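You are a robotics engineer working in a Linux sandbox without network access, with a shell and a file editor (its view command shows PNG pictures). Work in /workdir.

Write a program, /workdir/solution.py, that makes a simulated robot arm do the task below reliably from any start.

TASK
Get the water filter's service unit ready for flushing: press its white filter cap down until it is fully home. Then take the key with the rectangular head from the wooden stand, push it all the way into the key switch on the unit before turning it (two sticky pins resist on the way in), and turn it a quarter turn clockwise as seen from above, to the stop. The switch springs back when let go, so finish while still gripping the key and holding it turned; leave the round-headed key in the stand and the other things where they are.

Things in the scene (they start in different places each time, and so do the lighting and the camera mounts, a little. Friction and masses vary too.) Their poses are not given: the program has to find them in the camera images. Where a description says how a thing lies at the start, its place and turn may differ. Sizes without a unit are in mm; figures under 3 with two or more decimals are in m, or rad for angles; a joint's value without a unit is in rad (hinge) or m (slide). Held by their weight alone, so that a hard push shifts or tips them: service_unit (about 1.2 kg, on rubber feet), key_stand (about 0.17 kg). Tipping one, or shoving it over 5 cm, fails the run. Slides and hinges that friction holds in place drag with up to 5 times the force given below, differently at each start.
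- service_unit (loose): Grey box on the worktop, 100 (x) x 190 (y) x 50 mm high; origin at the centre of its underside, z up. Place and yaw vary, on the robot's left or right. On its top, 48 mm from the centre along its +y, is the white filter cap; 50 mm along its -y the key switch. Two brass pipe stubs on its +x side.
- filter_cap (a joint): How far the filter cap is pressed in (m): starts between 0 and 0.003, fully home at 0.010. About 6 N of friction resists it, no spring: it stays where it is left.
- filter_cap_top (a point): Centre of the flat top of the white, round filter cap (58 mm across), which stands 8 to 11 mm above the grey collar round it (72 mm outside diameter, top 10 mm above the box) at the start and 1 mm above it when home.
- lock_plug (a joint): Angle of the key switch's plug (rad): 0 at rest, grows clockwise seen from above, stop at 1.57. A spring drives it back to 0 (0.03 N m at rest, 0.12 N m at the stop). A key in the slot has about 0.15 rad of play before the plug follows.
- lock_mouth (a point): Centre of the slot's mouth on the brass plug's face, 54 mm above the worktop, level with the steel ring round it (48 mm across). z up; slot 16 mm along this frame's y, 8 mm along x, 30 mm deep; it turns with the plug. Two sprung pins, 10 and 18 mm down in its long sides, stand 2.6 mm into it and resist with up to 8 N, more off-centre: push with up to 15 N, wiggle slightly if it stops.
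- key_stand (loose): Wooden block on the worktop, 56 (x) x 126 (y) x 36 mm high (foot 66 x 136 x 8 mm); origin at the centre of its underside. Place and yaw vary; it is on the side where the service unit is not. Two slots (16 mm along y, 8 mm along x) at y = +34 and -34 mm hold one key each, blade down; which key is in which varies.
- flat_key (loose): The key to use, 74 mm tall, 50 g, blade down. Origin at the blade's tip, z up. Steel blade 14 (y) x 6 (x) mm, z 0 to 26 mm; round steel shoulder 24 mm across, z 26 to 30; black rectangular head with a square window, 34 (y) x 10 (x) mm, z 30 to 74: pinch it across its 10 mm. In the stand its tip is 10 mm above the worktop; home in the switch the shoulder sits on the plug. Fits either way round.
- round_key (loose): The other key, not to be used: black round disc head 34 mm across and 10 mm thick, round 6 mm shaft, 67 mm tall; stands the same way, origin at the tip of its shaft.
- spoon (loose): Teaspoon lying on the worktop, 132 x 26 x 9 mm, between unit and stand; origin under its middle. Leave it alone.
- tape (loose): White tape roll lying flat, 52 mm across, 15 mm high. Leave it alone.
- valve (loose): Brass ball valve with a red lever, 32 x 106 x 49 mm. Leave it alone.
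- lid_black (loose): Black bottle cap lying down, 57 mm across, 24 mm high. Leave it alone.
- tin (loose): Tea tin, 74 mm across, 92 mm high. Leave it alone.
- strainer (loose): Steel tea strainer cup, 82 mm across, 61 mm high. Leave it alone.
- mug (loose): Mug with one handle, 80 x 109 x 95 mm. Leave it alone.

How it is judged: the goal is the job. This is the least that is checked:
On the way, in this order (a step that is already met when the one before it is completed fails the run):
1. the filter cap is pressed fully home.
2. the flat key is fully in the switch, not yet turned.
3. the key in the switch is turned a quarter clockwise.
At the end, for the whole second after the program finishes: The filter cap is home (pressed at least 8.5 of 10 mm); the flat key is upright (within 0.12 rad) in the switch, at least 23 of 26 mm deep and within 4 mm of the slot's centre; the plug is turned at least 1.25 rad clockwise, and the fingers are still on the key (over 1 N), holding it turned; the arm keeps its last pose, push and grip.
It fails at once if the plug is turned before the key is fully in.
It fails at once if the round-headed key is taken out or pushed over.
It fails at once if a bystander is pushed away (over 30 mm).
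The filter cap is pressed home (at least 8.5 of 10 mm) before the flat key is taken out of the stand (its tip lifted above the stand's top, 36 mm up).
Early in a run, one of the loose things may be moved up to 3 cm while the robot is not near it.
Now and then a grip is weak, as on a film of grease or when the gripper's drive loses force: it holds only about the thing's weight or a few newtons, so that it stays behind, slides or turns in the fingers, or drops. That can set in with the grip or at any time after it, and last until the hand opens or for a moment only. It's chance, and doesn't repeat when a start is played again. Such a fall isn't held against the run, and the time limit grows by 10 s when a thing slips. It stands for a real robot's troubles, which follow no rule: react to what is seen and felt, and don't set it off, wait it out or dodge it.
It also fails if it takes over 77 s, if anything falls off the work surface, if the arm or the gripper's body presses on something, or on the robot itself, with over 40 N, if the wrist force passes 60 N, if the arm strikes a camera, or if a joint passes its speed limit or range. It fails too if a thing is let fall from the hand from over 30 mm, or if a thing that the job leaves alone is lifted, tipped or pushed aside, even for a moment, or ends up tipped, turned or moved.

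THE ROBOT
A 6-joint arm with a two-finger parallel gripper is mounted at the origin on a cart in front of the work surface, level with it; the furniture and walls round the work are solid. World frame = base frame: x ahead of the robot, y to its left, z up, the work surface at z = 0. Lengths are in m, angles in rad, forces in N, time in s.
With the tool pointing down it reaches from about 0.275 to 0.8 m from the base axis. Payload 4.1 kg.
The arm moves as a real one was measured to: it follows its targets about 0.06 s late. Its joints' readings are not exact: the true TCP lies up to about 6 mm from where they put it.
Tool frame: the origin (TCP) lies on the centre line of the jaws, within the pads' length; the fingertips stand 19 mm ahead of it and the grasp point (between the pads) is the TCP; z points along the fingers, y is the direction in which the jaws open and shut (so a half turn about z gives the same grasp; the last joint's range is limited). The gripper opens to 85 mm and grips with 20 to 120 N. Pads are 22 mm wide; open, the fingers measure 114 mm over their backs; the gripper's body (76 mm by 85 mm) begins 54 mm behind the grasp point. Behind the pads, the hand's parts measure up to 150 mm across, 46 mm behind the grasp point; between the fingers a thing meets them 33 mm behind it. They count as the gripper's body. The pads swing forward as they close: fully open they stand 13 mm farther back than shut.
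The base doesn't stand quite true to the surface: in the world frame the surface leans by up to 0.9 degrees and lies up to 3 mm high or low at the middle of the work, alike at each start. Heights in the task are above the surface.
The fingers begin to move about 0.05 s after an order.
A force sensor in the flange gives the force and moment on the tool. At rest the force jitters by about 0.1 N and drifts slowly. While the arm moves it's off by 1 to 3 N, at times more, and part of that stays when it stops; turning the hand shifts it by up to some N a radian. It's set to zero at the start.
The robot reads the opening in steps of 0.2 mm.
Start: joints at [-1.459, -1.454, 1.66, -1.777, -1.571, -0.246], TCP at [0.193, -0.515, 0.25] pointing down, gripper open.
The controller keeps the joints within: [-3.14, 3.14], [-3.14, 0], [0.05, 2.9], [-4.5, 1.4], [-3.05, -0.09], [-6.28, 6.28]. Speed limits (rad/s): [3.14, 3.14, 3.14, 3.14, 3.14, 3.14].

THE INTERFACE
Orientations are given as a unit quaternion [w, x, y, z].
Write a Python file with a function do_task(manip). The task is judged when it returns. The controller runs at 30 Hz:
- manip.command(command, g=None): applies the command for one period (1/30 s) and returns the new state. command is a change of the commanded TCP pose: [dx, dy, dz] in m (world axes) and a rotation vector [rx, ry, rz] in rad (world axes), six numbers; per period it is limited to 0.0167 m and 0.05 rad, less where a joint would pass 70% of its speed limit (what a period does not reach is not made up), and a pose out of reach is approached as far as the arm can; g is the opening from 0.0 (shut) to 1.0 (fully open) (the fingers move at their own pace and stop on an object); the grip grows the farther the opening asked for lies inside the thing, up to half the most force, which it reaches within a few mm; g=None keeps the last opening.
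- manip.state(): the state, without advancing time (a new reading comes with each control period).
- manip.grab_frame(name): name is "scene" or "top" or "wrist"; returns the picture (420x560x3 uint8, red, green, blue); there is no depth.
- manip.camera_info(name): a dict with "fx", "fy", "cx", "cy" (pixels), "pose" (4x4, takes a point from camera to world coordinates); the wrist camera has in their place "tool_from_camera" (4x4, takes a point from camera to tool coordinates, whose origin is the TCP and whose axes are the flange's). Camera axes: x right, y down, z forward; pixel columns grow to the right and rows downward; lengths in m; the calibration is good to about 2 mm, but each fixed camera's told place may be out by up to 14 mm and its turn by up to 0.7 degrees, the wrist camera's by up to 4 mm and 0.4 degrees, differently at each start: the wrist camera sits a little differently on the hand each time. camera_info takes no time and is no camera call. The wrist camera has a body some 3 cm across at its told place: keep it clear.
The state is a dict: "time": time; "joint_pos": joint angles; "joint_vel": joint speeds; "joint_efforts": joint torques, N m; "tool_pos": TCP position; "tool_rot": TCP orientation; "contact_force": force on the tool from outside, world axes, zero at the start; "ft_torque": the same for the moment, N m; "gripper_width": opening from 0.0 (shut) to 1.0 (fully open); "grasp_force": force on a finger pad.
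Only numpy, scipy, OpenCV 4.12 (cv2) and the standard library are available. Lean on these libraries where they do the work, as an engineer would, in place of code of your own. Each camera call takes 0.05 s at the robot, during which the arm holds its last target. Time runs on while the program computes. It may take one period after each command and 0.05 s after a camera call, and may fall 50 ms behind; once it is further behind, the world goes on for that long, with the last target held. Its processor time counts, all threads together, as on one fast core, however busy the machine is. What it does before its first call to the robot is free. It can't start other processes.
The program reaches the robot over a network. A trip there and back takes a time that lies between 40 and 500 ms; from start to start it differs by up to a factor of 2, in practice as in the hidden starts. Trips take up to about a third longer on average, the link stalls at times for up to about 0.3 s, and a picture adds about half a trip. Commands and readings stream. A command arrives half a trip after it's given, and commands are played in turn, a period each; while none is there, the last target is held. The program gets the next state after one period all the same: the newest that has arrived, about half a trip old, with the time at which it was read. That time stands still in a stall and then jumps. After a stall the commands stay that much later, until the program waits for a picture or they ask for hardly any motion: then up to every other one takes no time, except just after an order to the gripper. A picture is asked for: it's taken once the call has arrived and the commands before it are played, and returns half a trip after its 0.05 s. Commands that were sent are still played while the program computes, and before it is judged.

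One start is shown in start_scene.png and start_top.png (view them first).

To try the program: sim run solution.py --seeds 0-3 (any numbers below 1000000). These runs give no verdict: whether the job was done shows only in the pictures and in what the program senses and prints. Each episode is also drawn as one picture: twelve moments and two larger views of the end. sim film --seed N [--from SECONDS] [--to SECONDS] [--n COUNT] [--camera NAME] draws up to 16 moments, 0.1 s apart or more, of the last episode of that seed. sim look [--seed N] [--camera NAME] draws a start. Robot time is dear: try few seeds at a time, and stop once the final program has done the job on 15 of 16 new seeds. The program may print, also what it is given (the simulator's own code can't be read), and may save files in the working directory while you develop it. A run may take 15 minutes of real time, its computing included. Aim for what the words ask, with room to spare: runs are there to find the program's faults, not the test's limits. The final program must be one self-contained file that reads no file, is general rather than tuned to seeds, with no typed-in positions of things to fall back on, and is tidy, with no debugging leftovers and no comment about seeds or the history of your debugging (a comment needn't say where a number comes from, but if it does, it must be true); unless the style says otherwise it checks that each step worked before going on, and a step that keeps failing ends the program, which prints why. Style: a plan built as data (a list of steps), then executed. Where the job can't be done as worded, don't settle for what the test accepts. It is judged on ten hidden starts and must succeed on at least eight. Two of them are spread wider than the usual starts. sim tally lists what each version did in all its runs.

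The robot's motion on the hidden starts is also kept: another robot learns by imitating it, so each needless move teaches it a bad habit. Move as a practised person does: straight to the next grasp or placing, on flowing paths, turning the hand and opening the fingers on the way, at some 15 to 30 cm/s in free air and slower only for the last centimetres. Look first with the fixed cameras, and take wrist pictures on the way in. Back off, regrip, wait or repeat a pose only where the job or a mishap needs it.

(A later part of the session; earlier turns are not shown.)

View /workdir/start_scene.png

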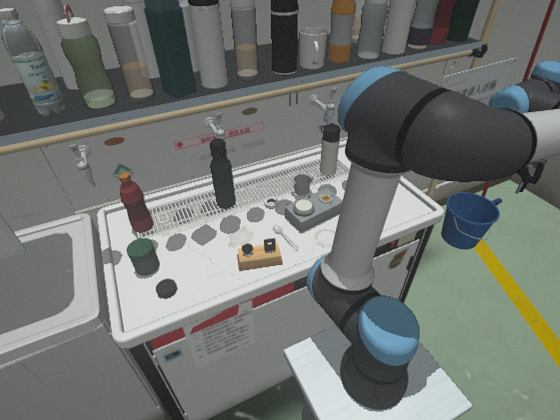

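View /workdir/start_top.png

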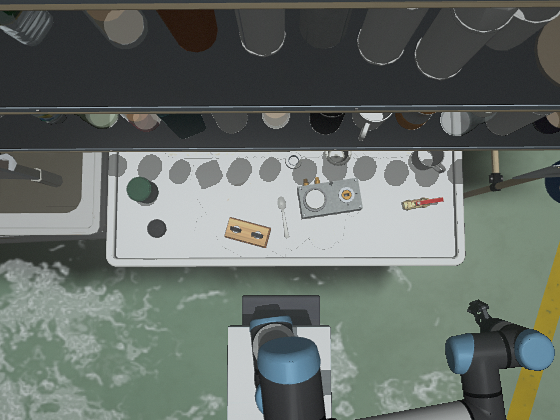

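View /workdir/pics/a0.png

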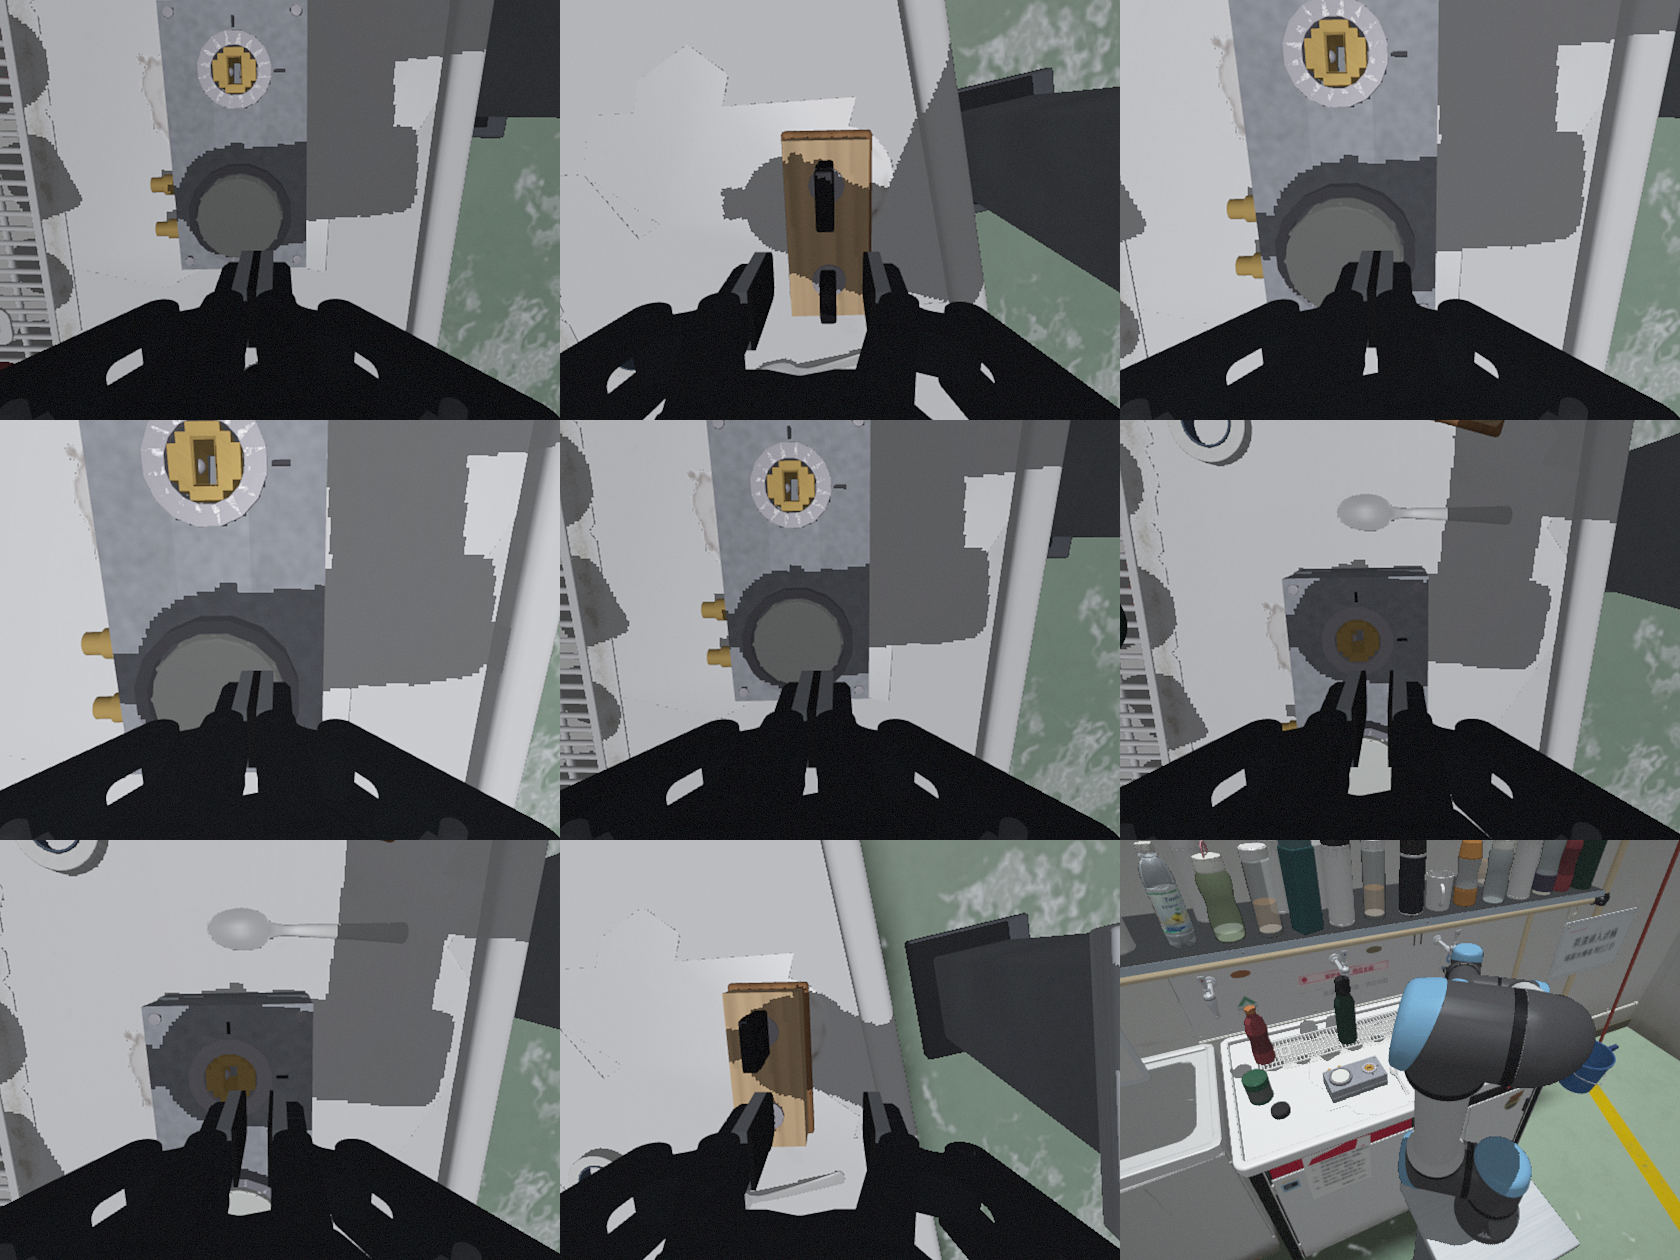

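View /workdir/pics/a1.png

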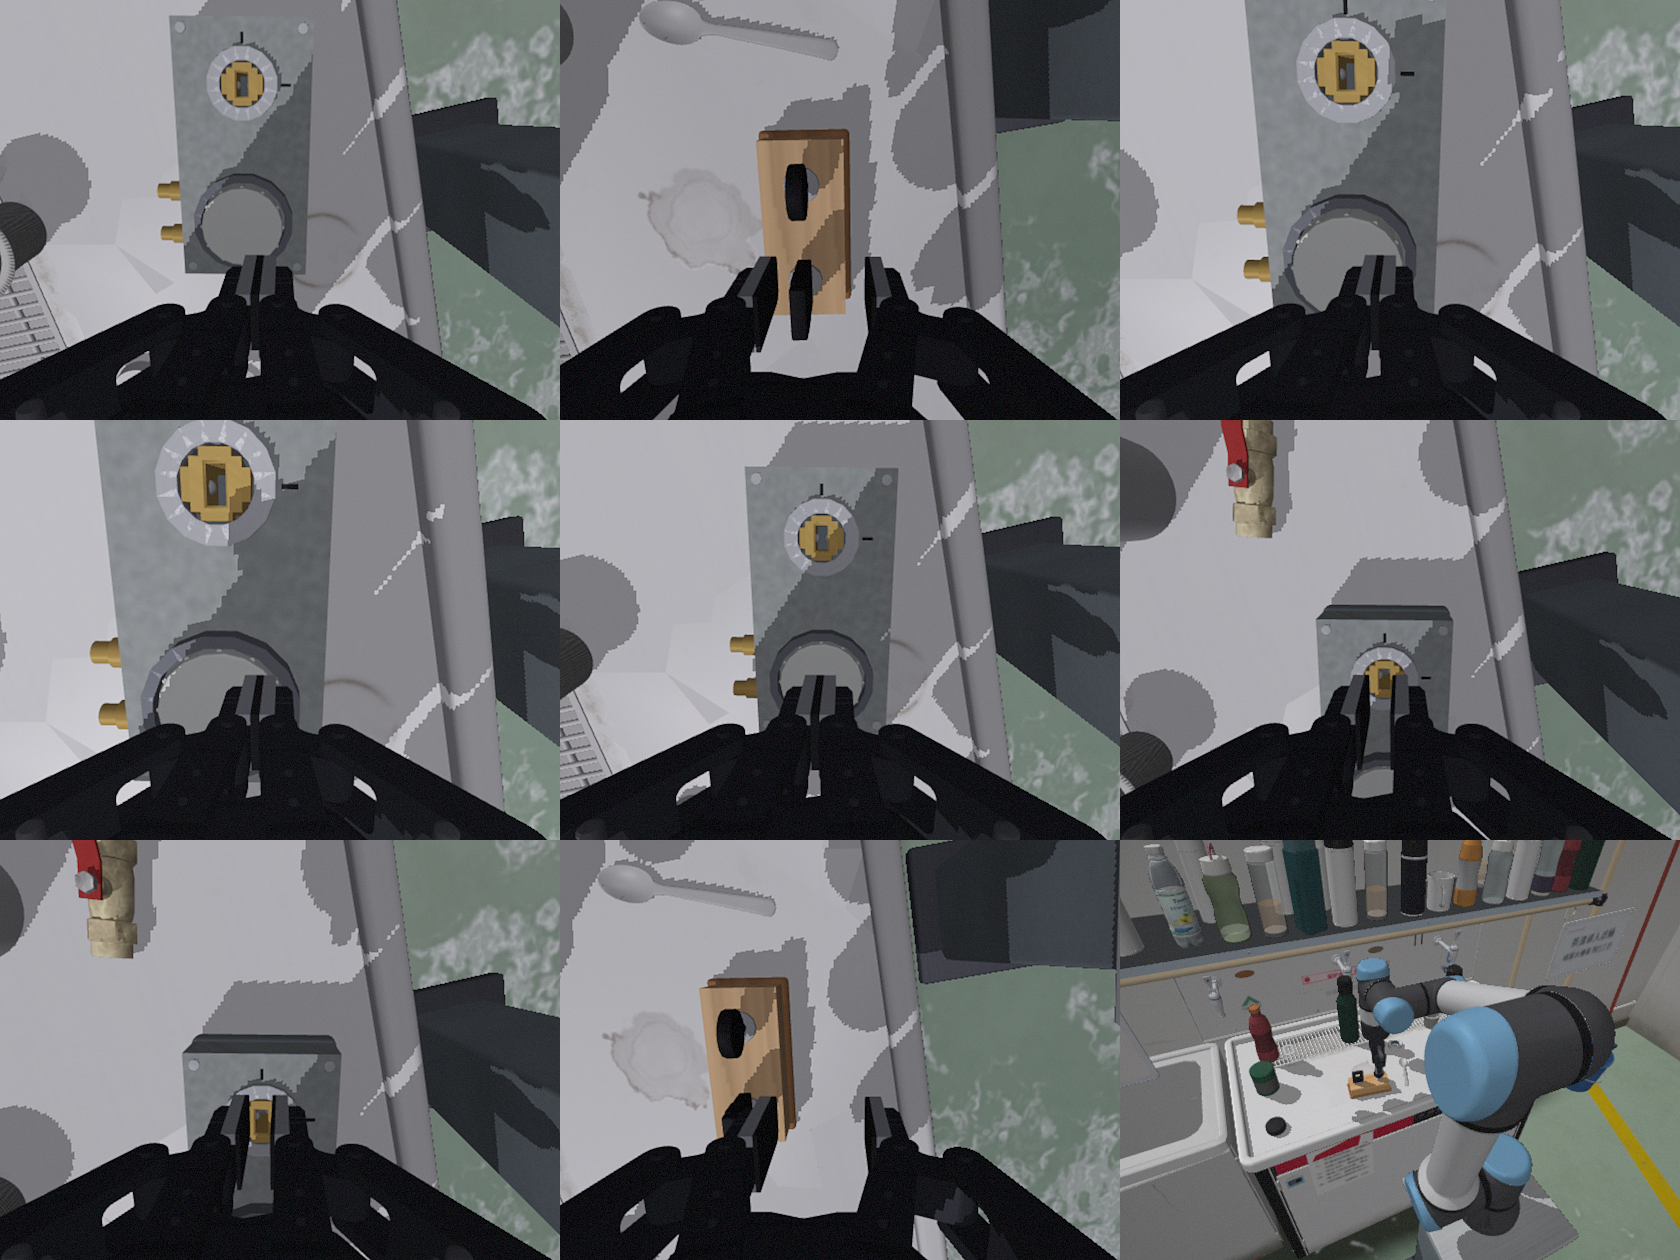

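```bash
cd /workdir; cat > v5.py <<'E'
import pickle,cv2,numpy as np
d=pickle.load(open("d/p2_1.pk","rb"));P={p[0]:p[1] for p in d["pics"]}
e=pickle.load(open("d/p2_0.pk","rb"));Q={p[0]:p[1] for p in e["pics"]}
def z(im,u,v,w,g=1): return cv2.resize((255*(im[v:v+w,u:u+w]/255.)**g).astype(np.uint8),(640,640),interpolation=cv2.INTER_CUBIC)
cv2.imwrite("pics/a.png",np.vstack([np.hstack([z(P["pressed"],150,0,160),z(P["st14"],160,100,160),z(Q["st14"],180,110,160,.7)]),np.hstack([z(P["start"],60,250,128,.6),z(P["start"],340,250,128,.6),z(Q["lock125"],160,160,160,.6)])])[...,::-1])
from scipy.spatial.transform import Rotation as Ro
# flange height from UR5e DH
q=d["pics"][0][3]["joint_pos"];T=np.eye(4)
for th,dd,a,al in zip(q,[.1625,0,0,.1333,.0997,.0996],[0,-.425,-.3922,0,0,0],[np.pi/2,0,0,np.pi/2,-np.pi/2,0]):
    c,s,ca,sa=np.cos(th),np.sin(th),np.cos(al),np.sin(al);T=T@np.array([[c,-s*ca,s*sa,a*c],[s,c*ca,-c*sa,a*s],[0,sa,ca,dd],[0,0,0,1]])
print(T)
E
python3 v5.py
```

View /workdir/pics/a.png

```text
[[ 9.36661041e-01  3.50237195e-01  2.18537419e-05 -1.91909498e-01]
 [ 3.50237196e-01 -9.36661040e-01 -5.42288774e-05  5.15118664e-01]
 [ 1.47657864e-06  5.84480701e-05 -9.99999998e-01  4.04537044e-01]
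 [ 0.00000000e+00  0.00000000e+00  0.00000000e+00  1.00000000e+00]]
```

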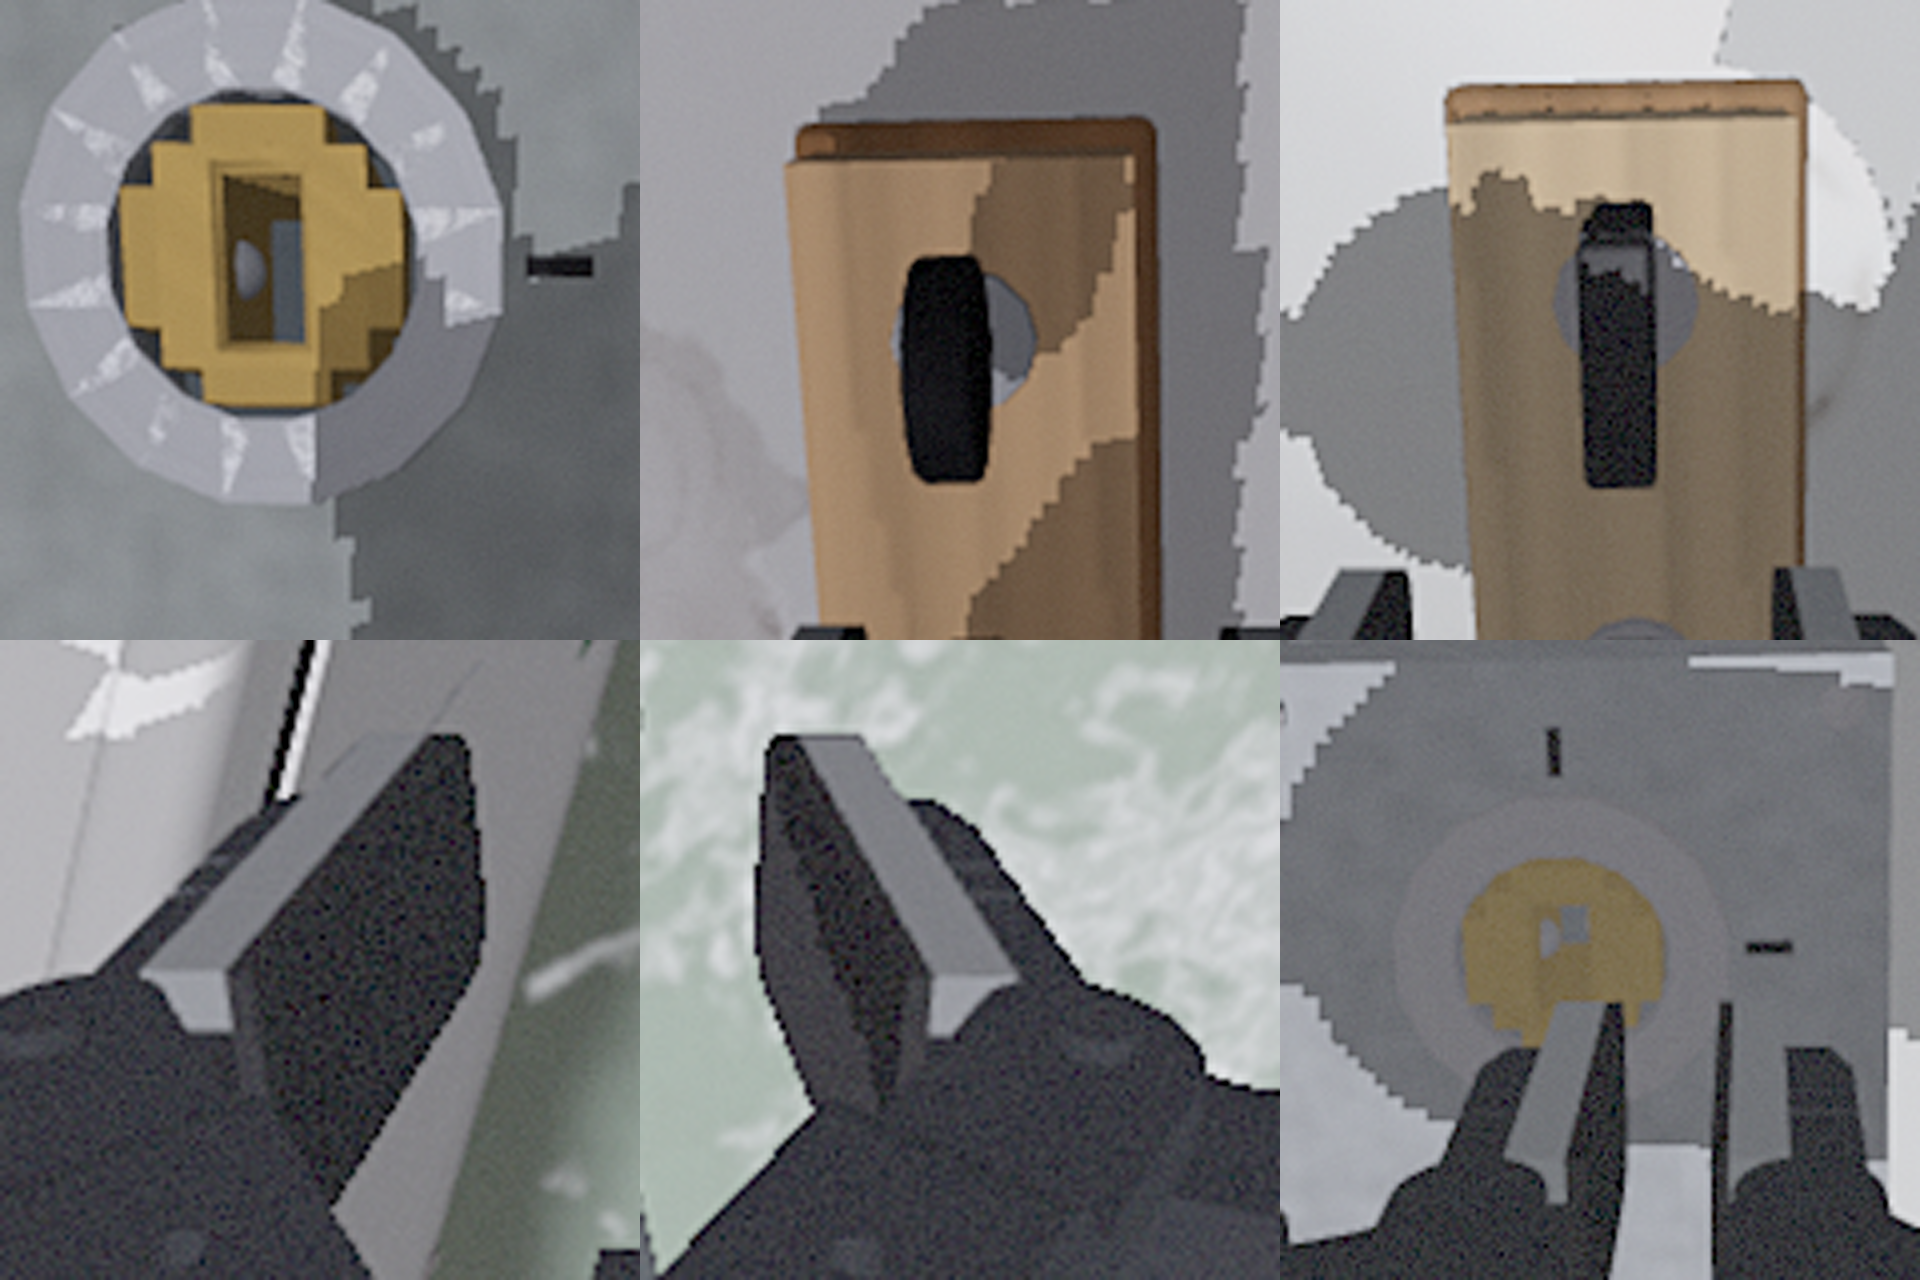

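```bash
cd /workdir; cat > vis.py <<'E'
import numpy as np, cv2
from scipy.optimize import least_squares
from scipy.spatial.transform import Rotation
MM=1e-3
def frame(x,y,z,yaw=0.):
    T=np.eye(4);T[:2,:2]=[[np.cos(yaw),-np.sin(yaw)],[np.sin(yaw),np.cos(yaw)]];T[:3,3]=x,y,z;return T
def tool(s):
    T=np.eye(4);T[:3,:3]=Rotation.from_quat(s["tool_rot"],scalar_first=True).as_matrix();T[:3,3]=s["tool_pos"];return T
def tf(T,P): return np.asarray(P)@T[:3,:3].T+T[:3,3]
def proj(i,T,P):
    c=tf(np.linalg.inv(T),P);return c[...,:2]/c[...,2:]*[i["fx"],i["fy"]]+[i["cx"],i["cy"]]
def seg(a,b,n):
    u=(np.arange(n)[:,None]+.5)/n;a,b=np.array(a)*MM,np.array(b)*MM;return a+u*(b-a),np.tile((b-a)/np.linalg.norm(b-a),(n,1))
def search(ch,uv,nr,pol,r):
    t=np.arange(-r-1,r+1.01,.5);tan=nr[:,::-1]*[1,-1]
    prof=0
    for k in(-1,0,1):
        g=(uv[:,None]+t[None,:,None]*nr[:,None]+k*tan[:,None]).astype(np.float32)
        prof=prof+cv2.remap(ch,g[...,0],g[...,1],cv2.INTER_LINEAR)/3
    d=prof[:,3:]-prof[:,:-3];tt=(t[3:]+t[:-3])/2
    d=np.where(pol[:,None]==0,abs(d),d*pol[:,None])
    j=np.clip(np.argmax(d*np.exp(-.5*(tt/r)**2),1),1,len(tt)-2);n=np.arange(len(j))
    a,b,c=d[n,j-1],d[n,j],d[n,j+1]
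    return tt[j]+.5*np.clip(.5*(a-c)/np.minimum(a-2*b+c,-1e-3),-1,1),b
E
cat > t1.py <<'E'
from vis import *
import pickle
ims=[pickle.load(open(f"d/p0_{k}.pk","rb"))["wrist"] for k in range(12)]
def pads(h=42.5,zt=6,w=11):
    E=[]
    for s in(1,-1):
        for a,b,n in[((9,s*h,zt),(-9,s*h,zt),10),((-w,s*h,zt-3),(-w,s*h,zt-20),10),((w,s*h,zt-33),(w,s*h,zt-3),14),((w,s*(h+2),zt),(w,s*(h+.5),zt),0)]:
            if n:
                P,T=seg(a,b,n);E.append((P,T*s))
    return np.vstack([e[0] for e in E]),np.vstack([e[1] for e in E])
out=[]
for im,i in ims:
    ch=im.astype(np.float32).mean(2);C=i["tool_from_camera"];P,T=pads();x=np.zeros(3)
    for r in(12,8,4,2,2):
        uv=proj(i,C,P-x);d=proj(i,C,P-x+T*1e-3)-uv;d/=np.linalg.norm(d,axis=1)[:,None];nr=d[:,::-1]*[-1,1]
        o,b=search(ch,uv,nr,np.ones(len(P)),r);tg=uv+o[:,None]*nr
        f=lambda x:((proj(i,C,P-x)-tg)*nr).sum(1)
        x=least_squares(f,x,loss="cauchy",f_scale=r/4,x_scale=1e-3).x
    e=f(x);print((x*1e3).round(2),np.round([np.median(a) for a in np.split(e,[10,20,34,44,54])],2),np.median(b))
    v=cv2.resize((255*(im/255.)**.6).astype(np.uint8),None,fx=3,fy=3)
    for p in tg:cv2.circle(v,tuple(np.int32((p+.5)*3)),1,(255,0,0),-1)
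    for p in proj(i,C,P-x):cv2.circle(v,tuple(np.int32((p+.5)*3)),1,(0,255,0),-1)
    out.append(v[750:1140,200:1400])
cv2.imwrite("pics/a.png",np.vstack(out[:3])[...,::-1])
E
python3 t1.py
```

View /workdir/pics/a.png

```text
[ 0.83 -1.73  1.43] [-0.01 -0.7  -1.89  0.05 -2.   -0.07] 60.794212341308594
[0.35 2.22 0.81] [ 0.2  -0.68 -2.35  0.02 -1.83 -0.12] 63.95269203186035
[ 1.08 -1.18 -0.38] [-0.23 -2.16 -0.18  0.12 -1.73 -0.03] 52.0132942199707
[-1.61 -0.65  1.95] [ 0.05 -1.16 -1.52  0.05 -1.83 -0.08] 71.19705200195312
[-2.04 -0.54 -2.89] [ 0.07 -0.86 -1.73 -0.03 -2.01 -0.06] 53.26231575012207
[-4.43 -1.61 -1.45] [-0.32 -2.   -0.28  0.23 -1.58 -0.01] 60.95328330993652
[-1.26 -1.72  3.05] [ 0.05 -1.08 -1.55  0.01 -1.94 -0.09] 54.7881965637207
[-1.29  0.55  1.07] [-0.09 -1.14 -1.41  0.08 -2.02 -0.06] 55.42447853088379
[-0.87  0.7   1.02] [-0.27 -2.28 -0.18  0.15 -1.67  0.  ] 58.6082878112793
[ 1.11  2.05 -1.67] [ 0.27 -0.55 -2.16 -0.08 -1.82 -0.14] 69.71207046508789
[-1.72 -2.27  1.3 ] [-0.44 -2.24 -0.24  0.28 -1.87  0.01] 47.36729621887207
[ 1.3  -1.72 -1.29] [-0.15 -2.18 -0.18  0.09 -1.79 -0.06] 61.07313346862793
```

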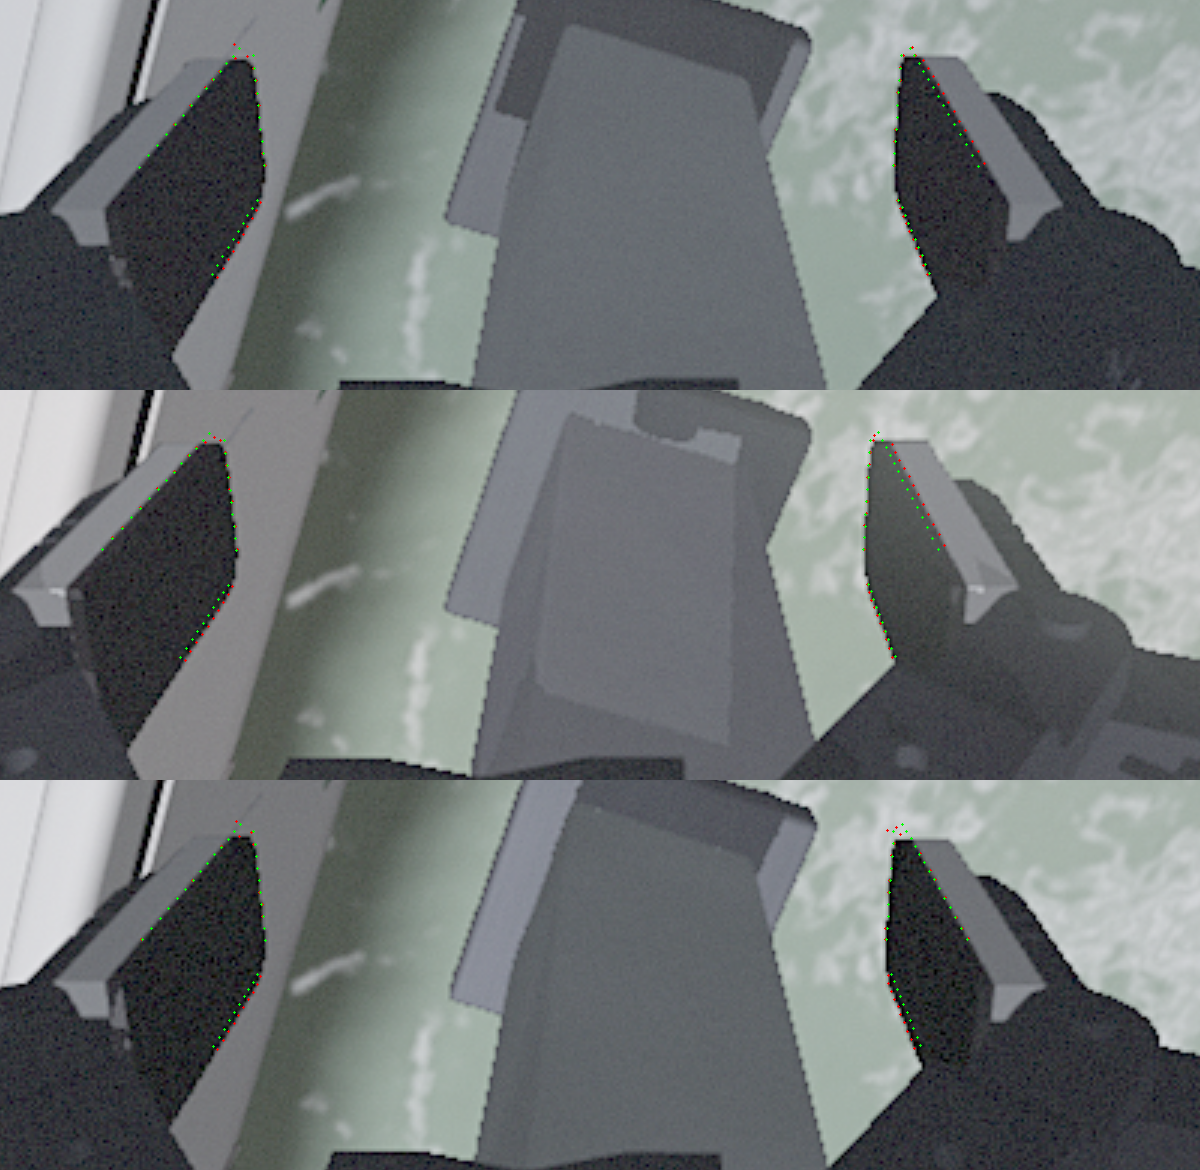

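```bash
cd /workdir; cat > t1.py <<'E'
from vis import *
import pickle
ims=[pickle.load(open(f"d/p0_{k}.pk","rb"))["wrist"] for k in range(12)]
def pads(h,zt,w,h2,t,t2):
    E=[]
    for s in(1,-1):
        for a,b,n in[((7,s*h,zt),(-7,s*h,zt),10),((-w,s*h2,zt-3),(-w,s*h2,zt-17),10),((w,s*(h+t2),zt-33),(w,s*(h+t),zt-3),14),((w,s*(h+2),zt),(w,s*(h+.8),zt),4)]:
                P,T=seg(a,b,n);E.append((P,T*s))
    return np.vstack([e[0] for e in E]),np.vstack([e[1] for e in E])
def cam(i,x):
    C=i["tool_from_camera"].copy();C[:3,3]+=x[:3]*MM
    if len(x)>3:C[:3,:3]=Rotation.from_rotvec(np.radians(x[3:])).as_matrix()@C[:3,:3]
    return C
g=np.array([42.5,5.5,11,42,1,1]);X=np.zeros((12,6))
for r in(12,8,4,2,2,2):
    O=[];P,T=pads(*g)
    for (im,i),x in zip(ims,X):
        C=cam(i,x);uv=proj(i,C,P);d=proj(i,C,P+T*1e-3)-uv;d/=np.linalg.norm(d,axis=1)[:,None];nr=d[:,::-1]*[-1,1]
        o,b=search(im.astype(np.float32).mean(2),uv,nr,np.ones(len(P)),r);O.append((uv+o[:,None]*nr,nr))
    def f(p):
        P,_=pads(*p[:6]);X=p[6:].reshape(12,6)
        return np.concatenate([((proj(i,cam(i,x),P)-tg)*nr).sum(1) for (im,i),x,(tg,nr) in zip(ims,X,O)]+[(X/[2,2,2,.15,.15,.15]*.4).ravel(),[(p[2]-11)*10,(p[0]-42.5)*1]])
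    p=least_squares(f,np.r_[g,X.ravel()],loss="soft_l1",f_scale=r/6).x;g=p[:6];X=p[6:].reshape(12,6)
print(g.round(2));e=f(p)
for x,ee in zip(X,e[:12*76].reshape(12,76)):print(x.round(2),np.round([np.median(a) for a in np.split(ee,[10,20,34,38,48,58,72])],2),ee.std().round(2))
print(X.mean(0))
E
python3 t1.py
```

```text
[42.4   5.31 10.88 43.39  2.78  2.83]
[ 3.66 -1.55  0.95 -0.    0.04  0.12] [ 0.19 -0.02  0.06 -0.13 -0.08  0.08 -0.06  0.25] 0.18
[3.08 3.01 0.32 0.27 0.04 0.07] [ 0.32 -0.11  0.11 -0.3  -0.13  0.07 -0.16  0.72] 0.27
[ 4.58  0.13 -0.61  0.56  0.   -0.15] [ 0.21  0.06  0.16 -0.04 -0.26  0.07 -0.08  0.22] 0.21
[ 1.19 -0.15  1.47  0.15  0.06  0.04] [ 0.22 -0.05  0.12 -0.17 -0.18  0.05 -0.14  0.66] 0.28
[ 0.59  0.12 -3.36  0.2   0.11  0.11] [ 0.06 -0.05  0.06 -0.05 -0.09 -0.06 -0.21  0.71] 0.33
[-1.14 -0.89 -1.77  0.34 -0.06 -0.23] [ 0.12  0.06  0.06 -0.1  -0.04  0.03 -0.1   0.03] 0.25
[ 1.59 -1.14  2.62  0.17  0.04  0.1 ] [ 0.22 -0.    0.08 -0.19 -0.14  0.07 -0.13  0.49] 0.22
[1.52 1.86 0.72 0.43 0.07 0.16] [ 0.12  0.02  0.15 -0.2  -0.14 -0.   -0.14  0.68] 0.25
[ 2.43  2.16  0.76  0.63  0.08 -0.2 ] [ 0.12  0.02  0.11 -0.06 -0.18  0.03 -0.12  0.46] 0.24
[ 3.95  2.67 -2.04  0.18 -0.01  0.09] [ 0.3  -0.01  0.15 -0.32 -0.26  0.07 -0.1   0.43] 0.31
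[ 1.69 -1.29  0.78  0.31 -0.04 -0.  ] [ 0.22 -0.11  0.08 -0.22 -0.1  -0.07 -0.11  0.11] 0.22
[ 4.74  0.07 -1.54  0.67  0.01  0.01] [ 0.25 -0.03  0.12 -0.24 -0.19  0.11 -0.04  0.58] 0.24
[ 2.32417599  0.41753111 -0.14275339  0.32604393  0.02759465  0.00991888]
```

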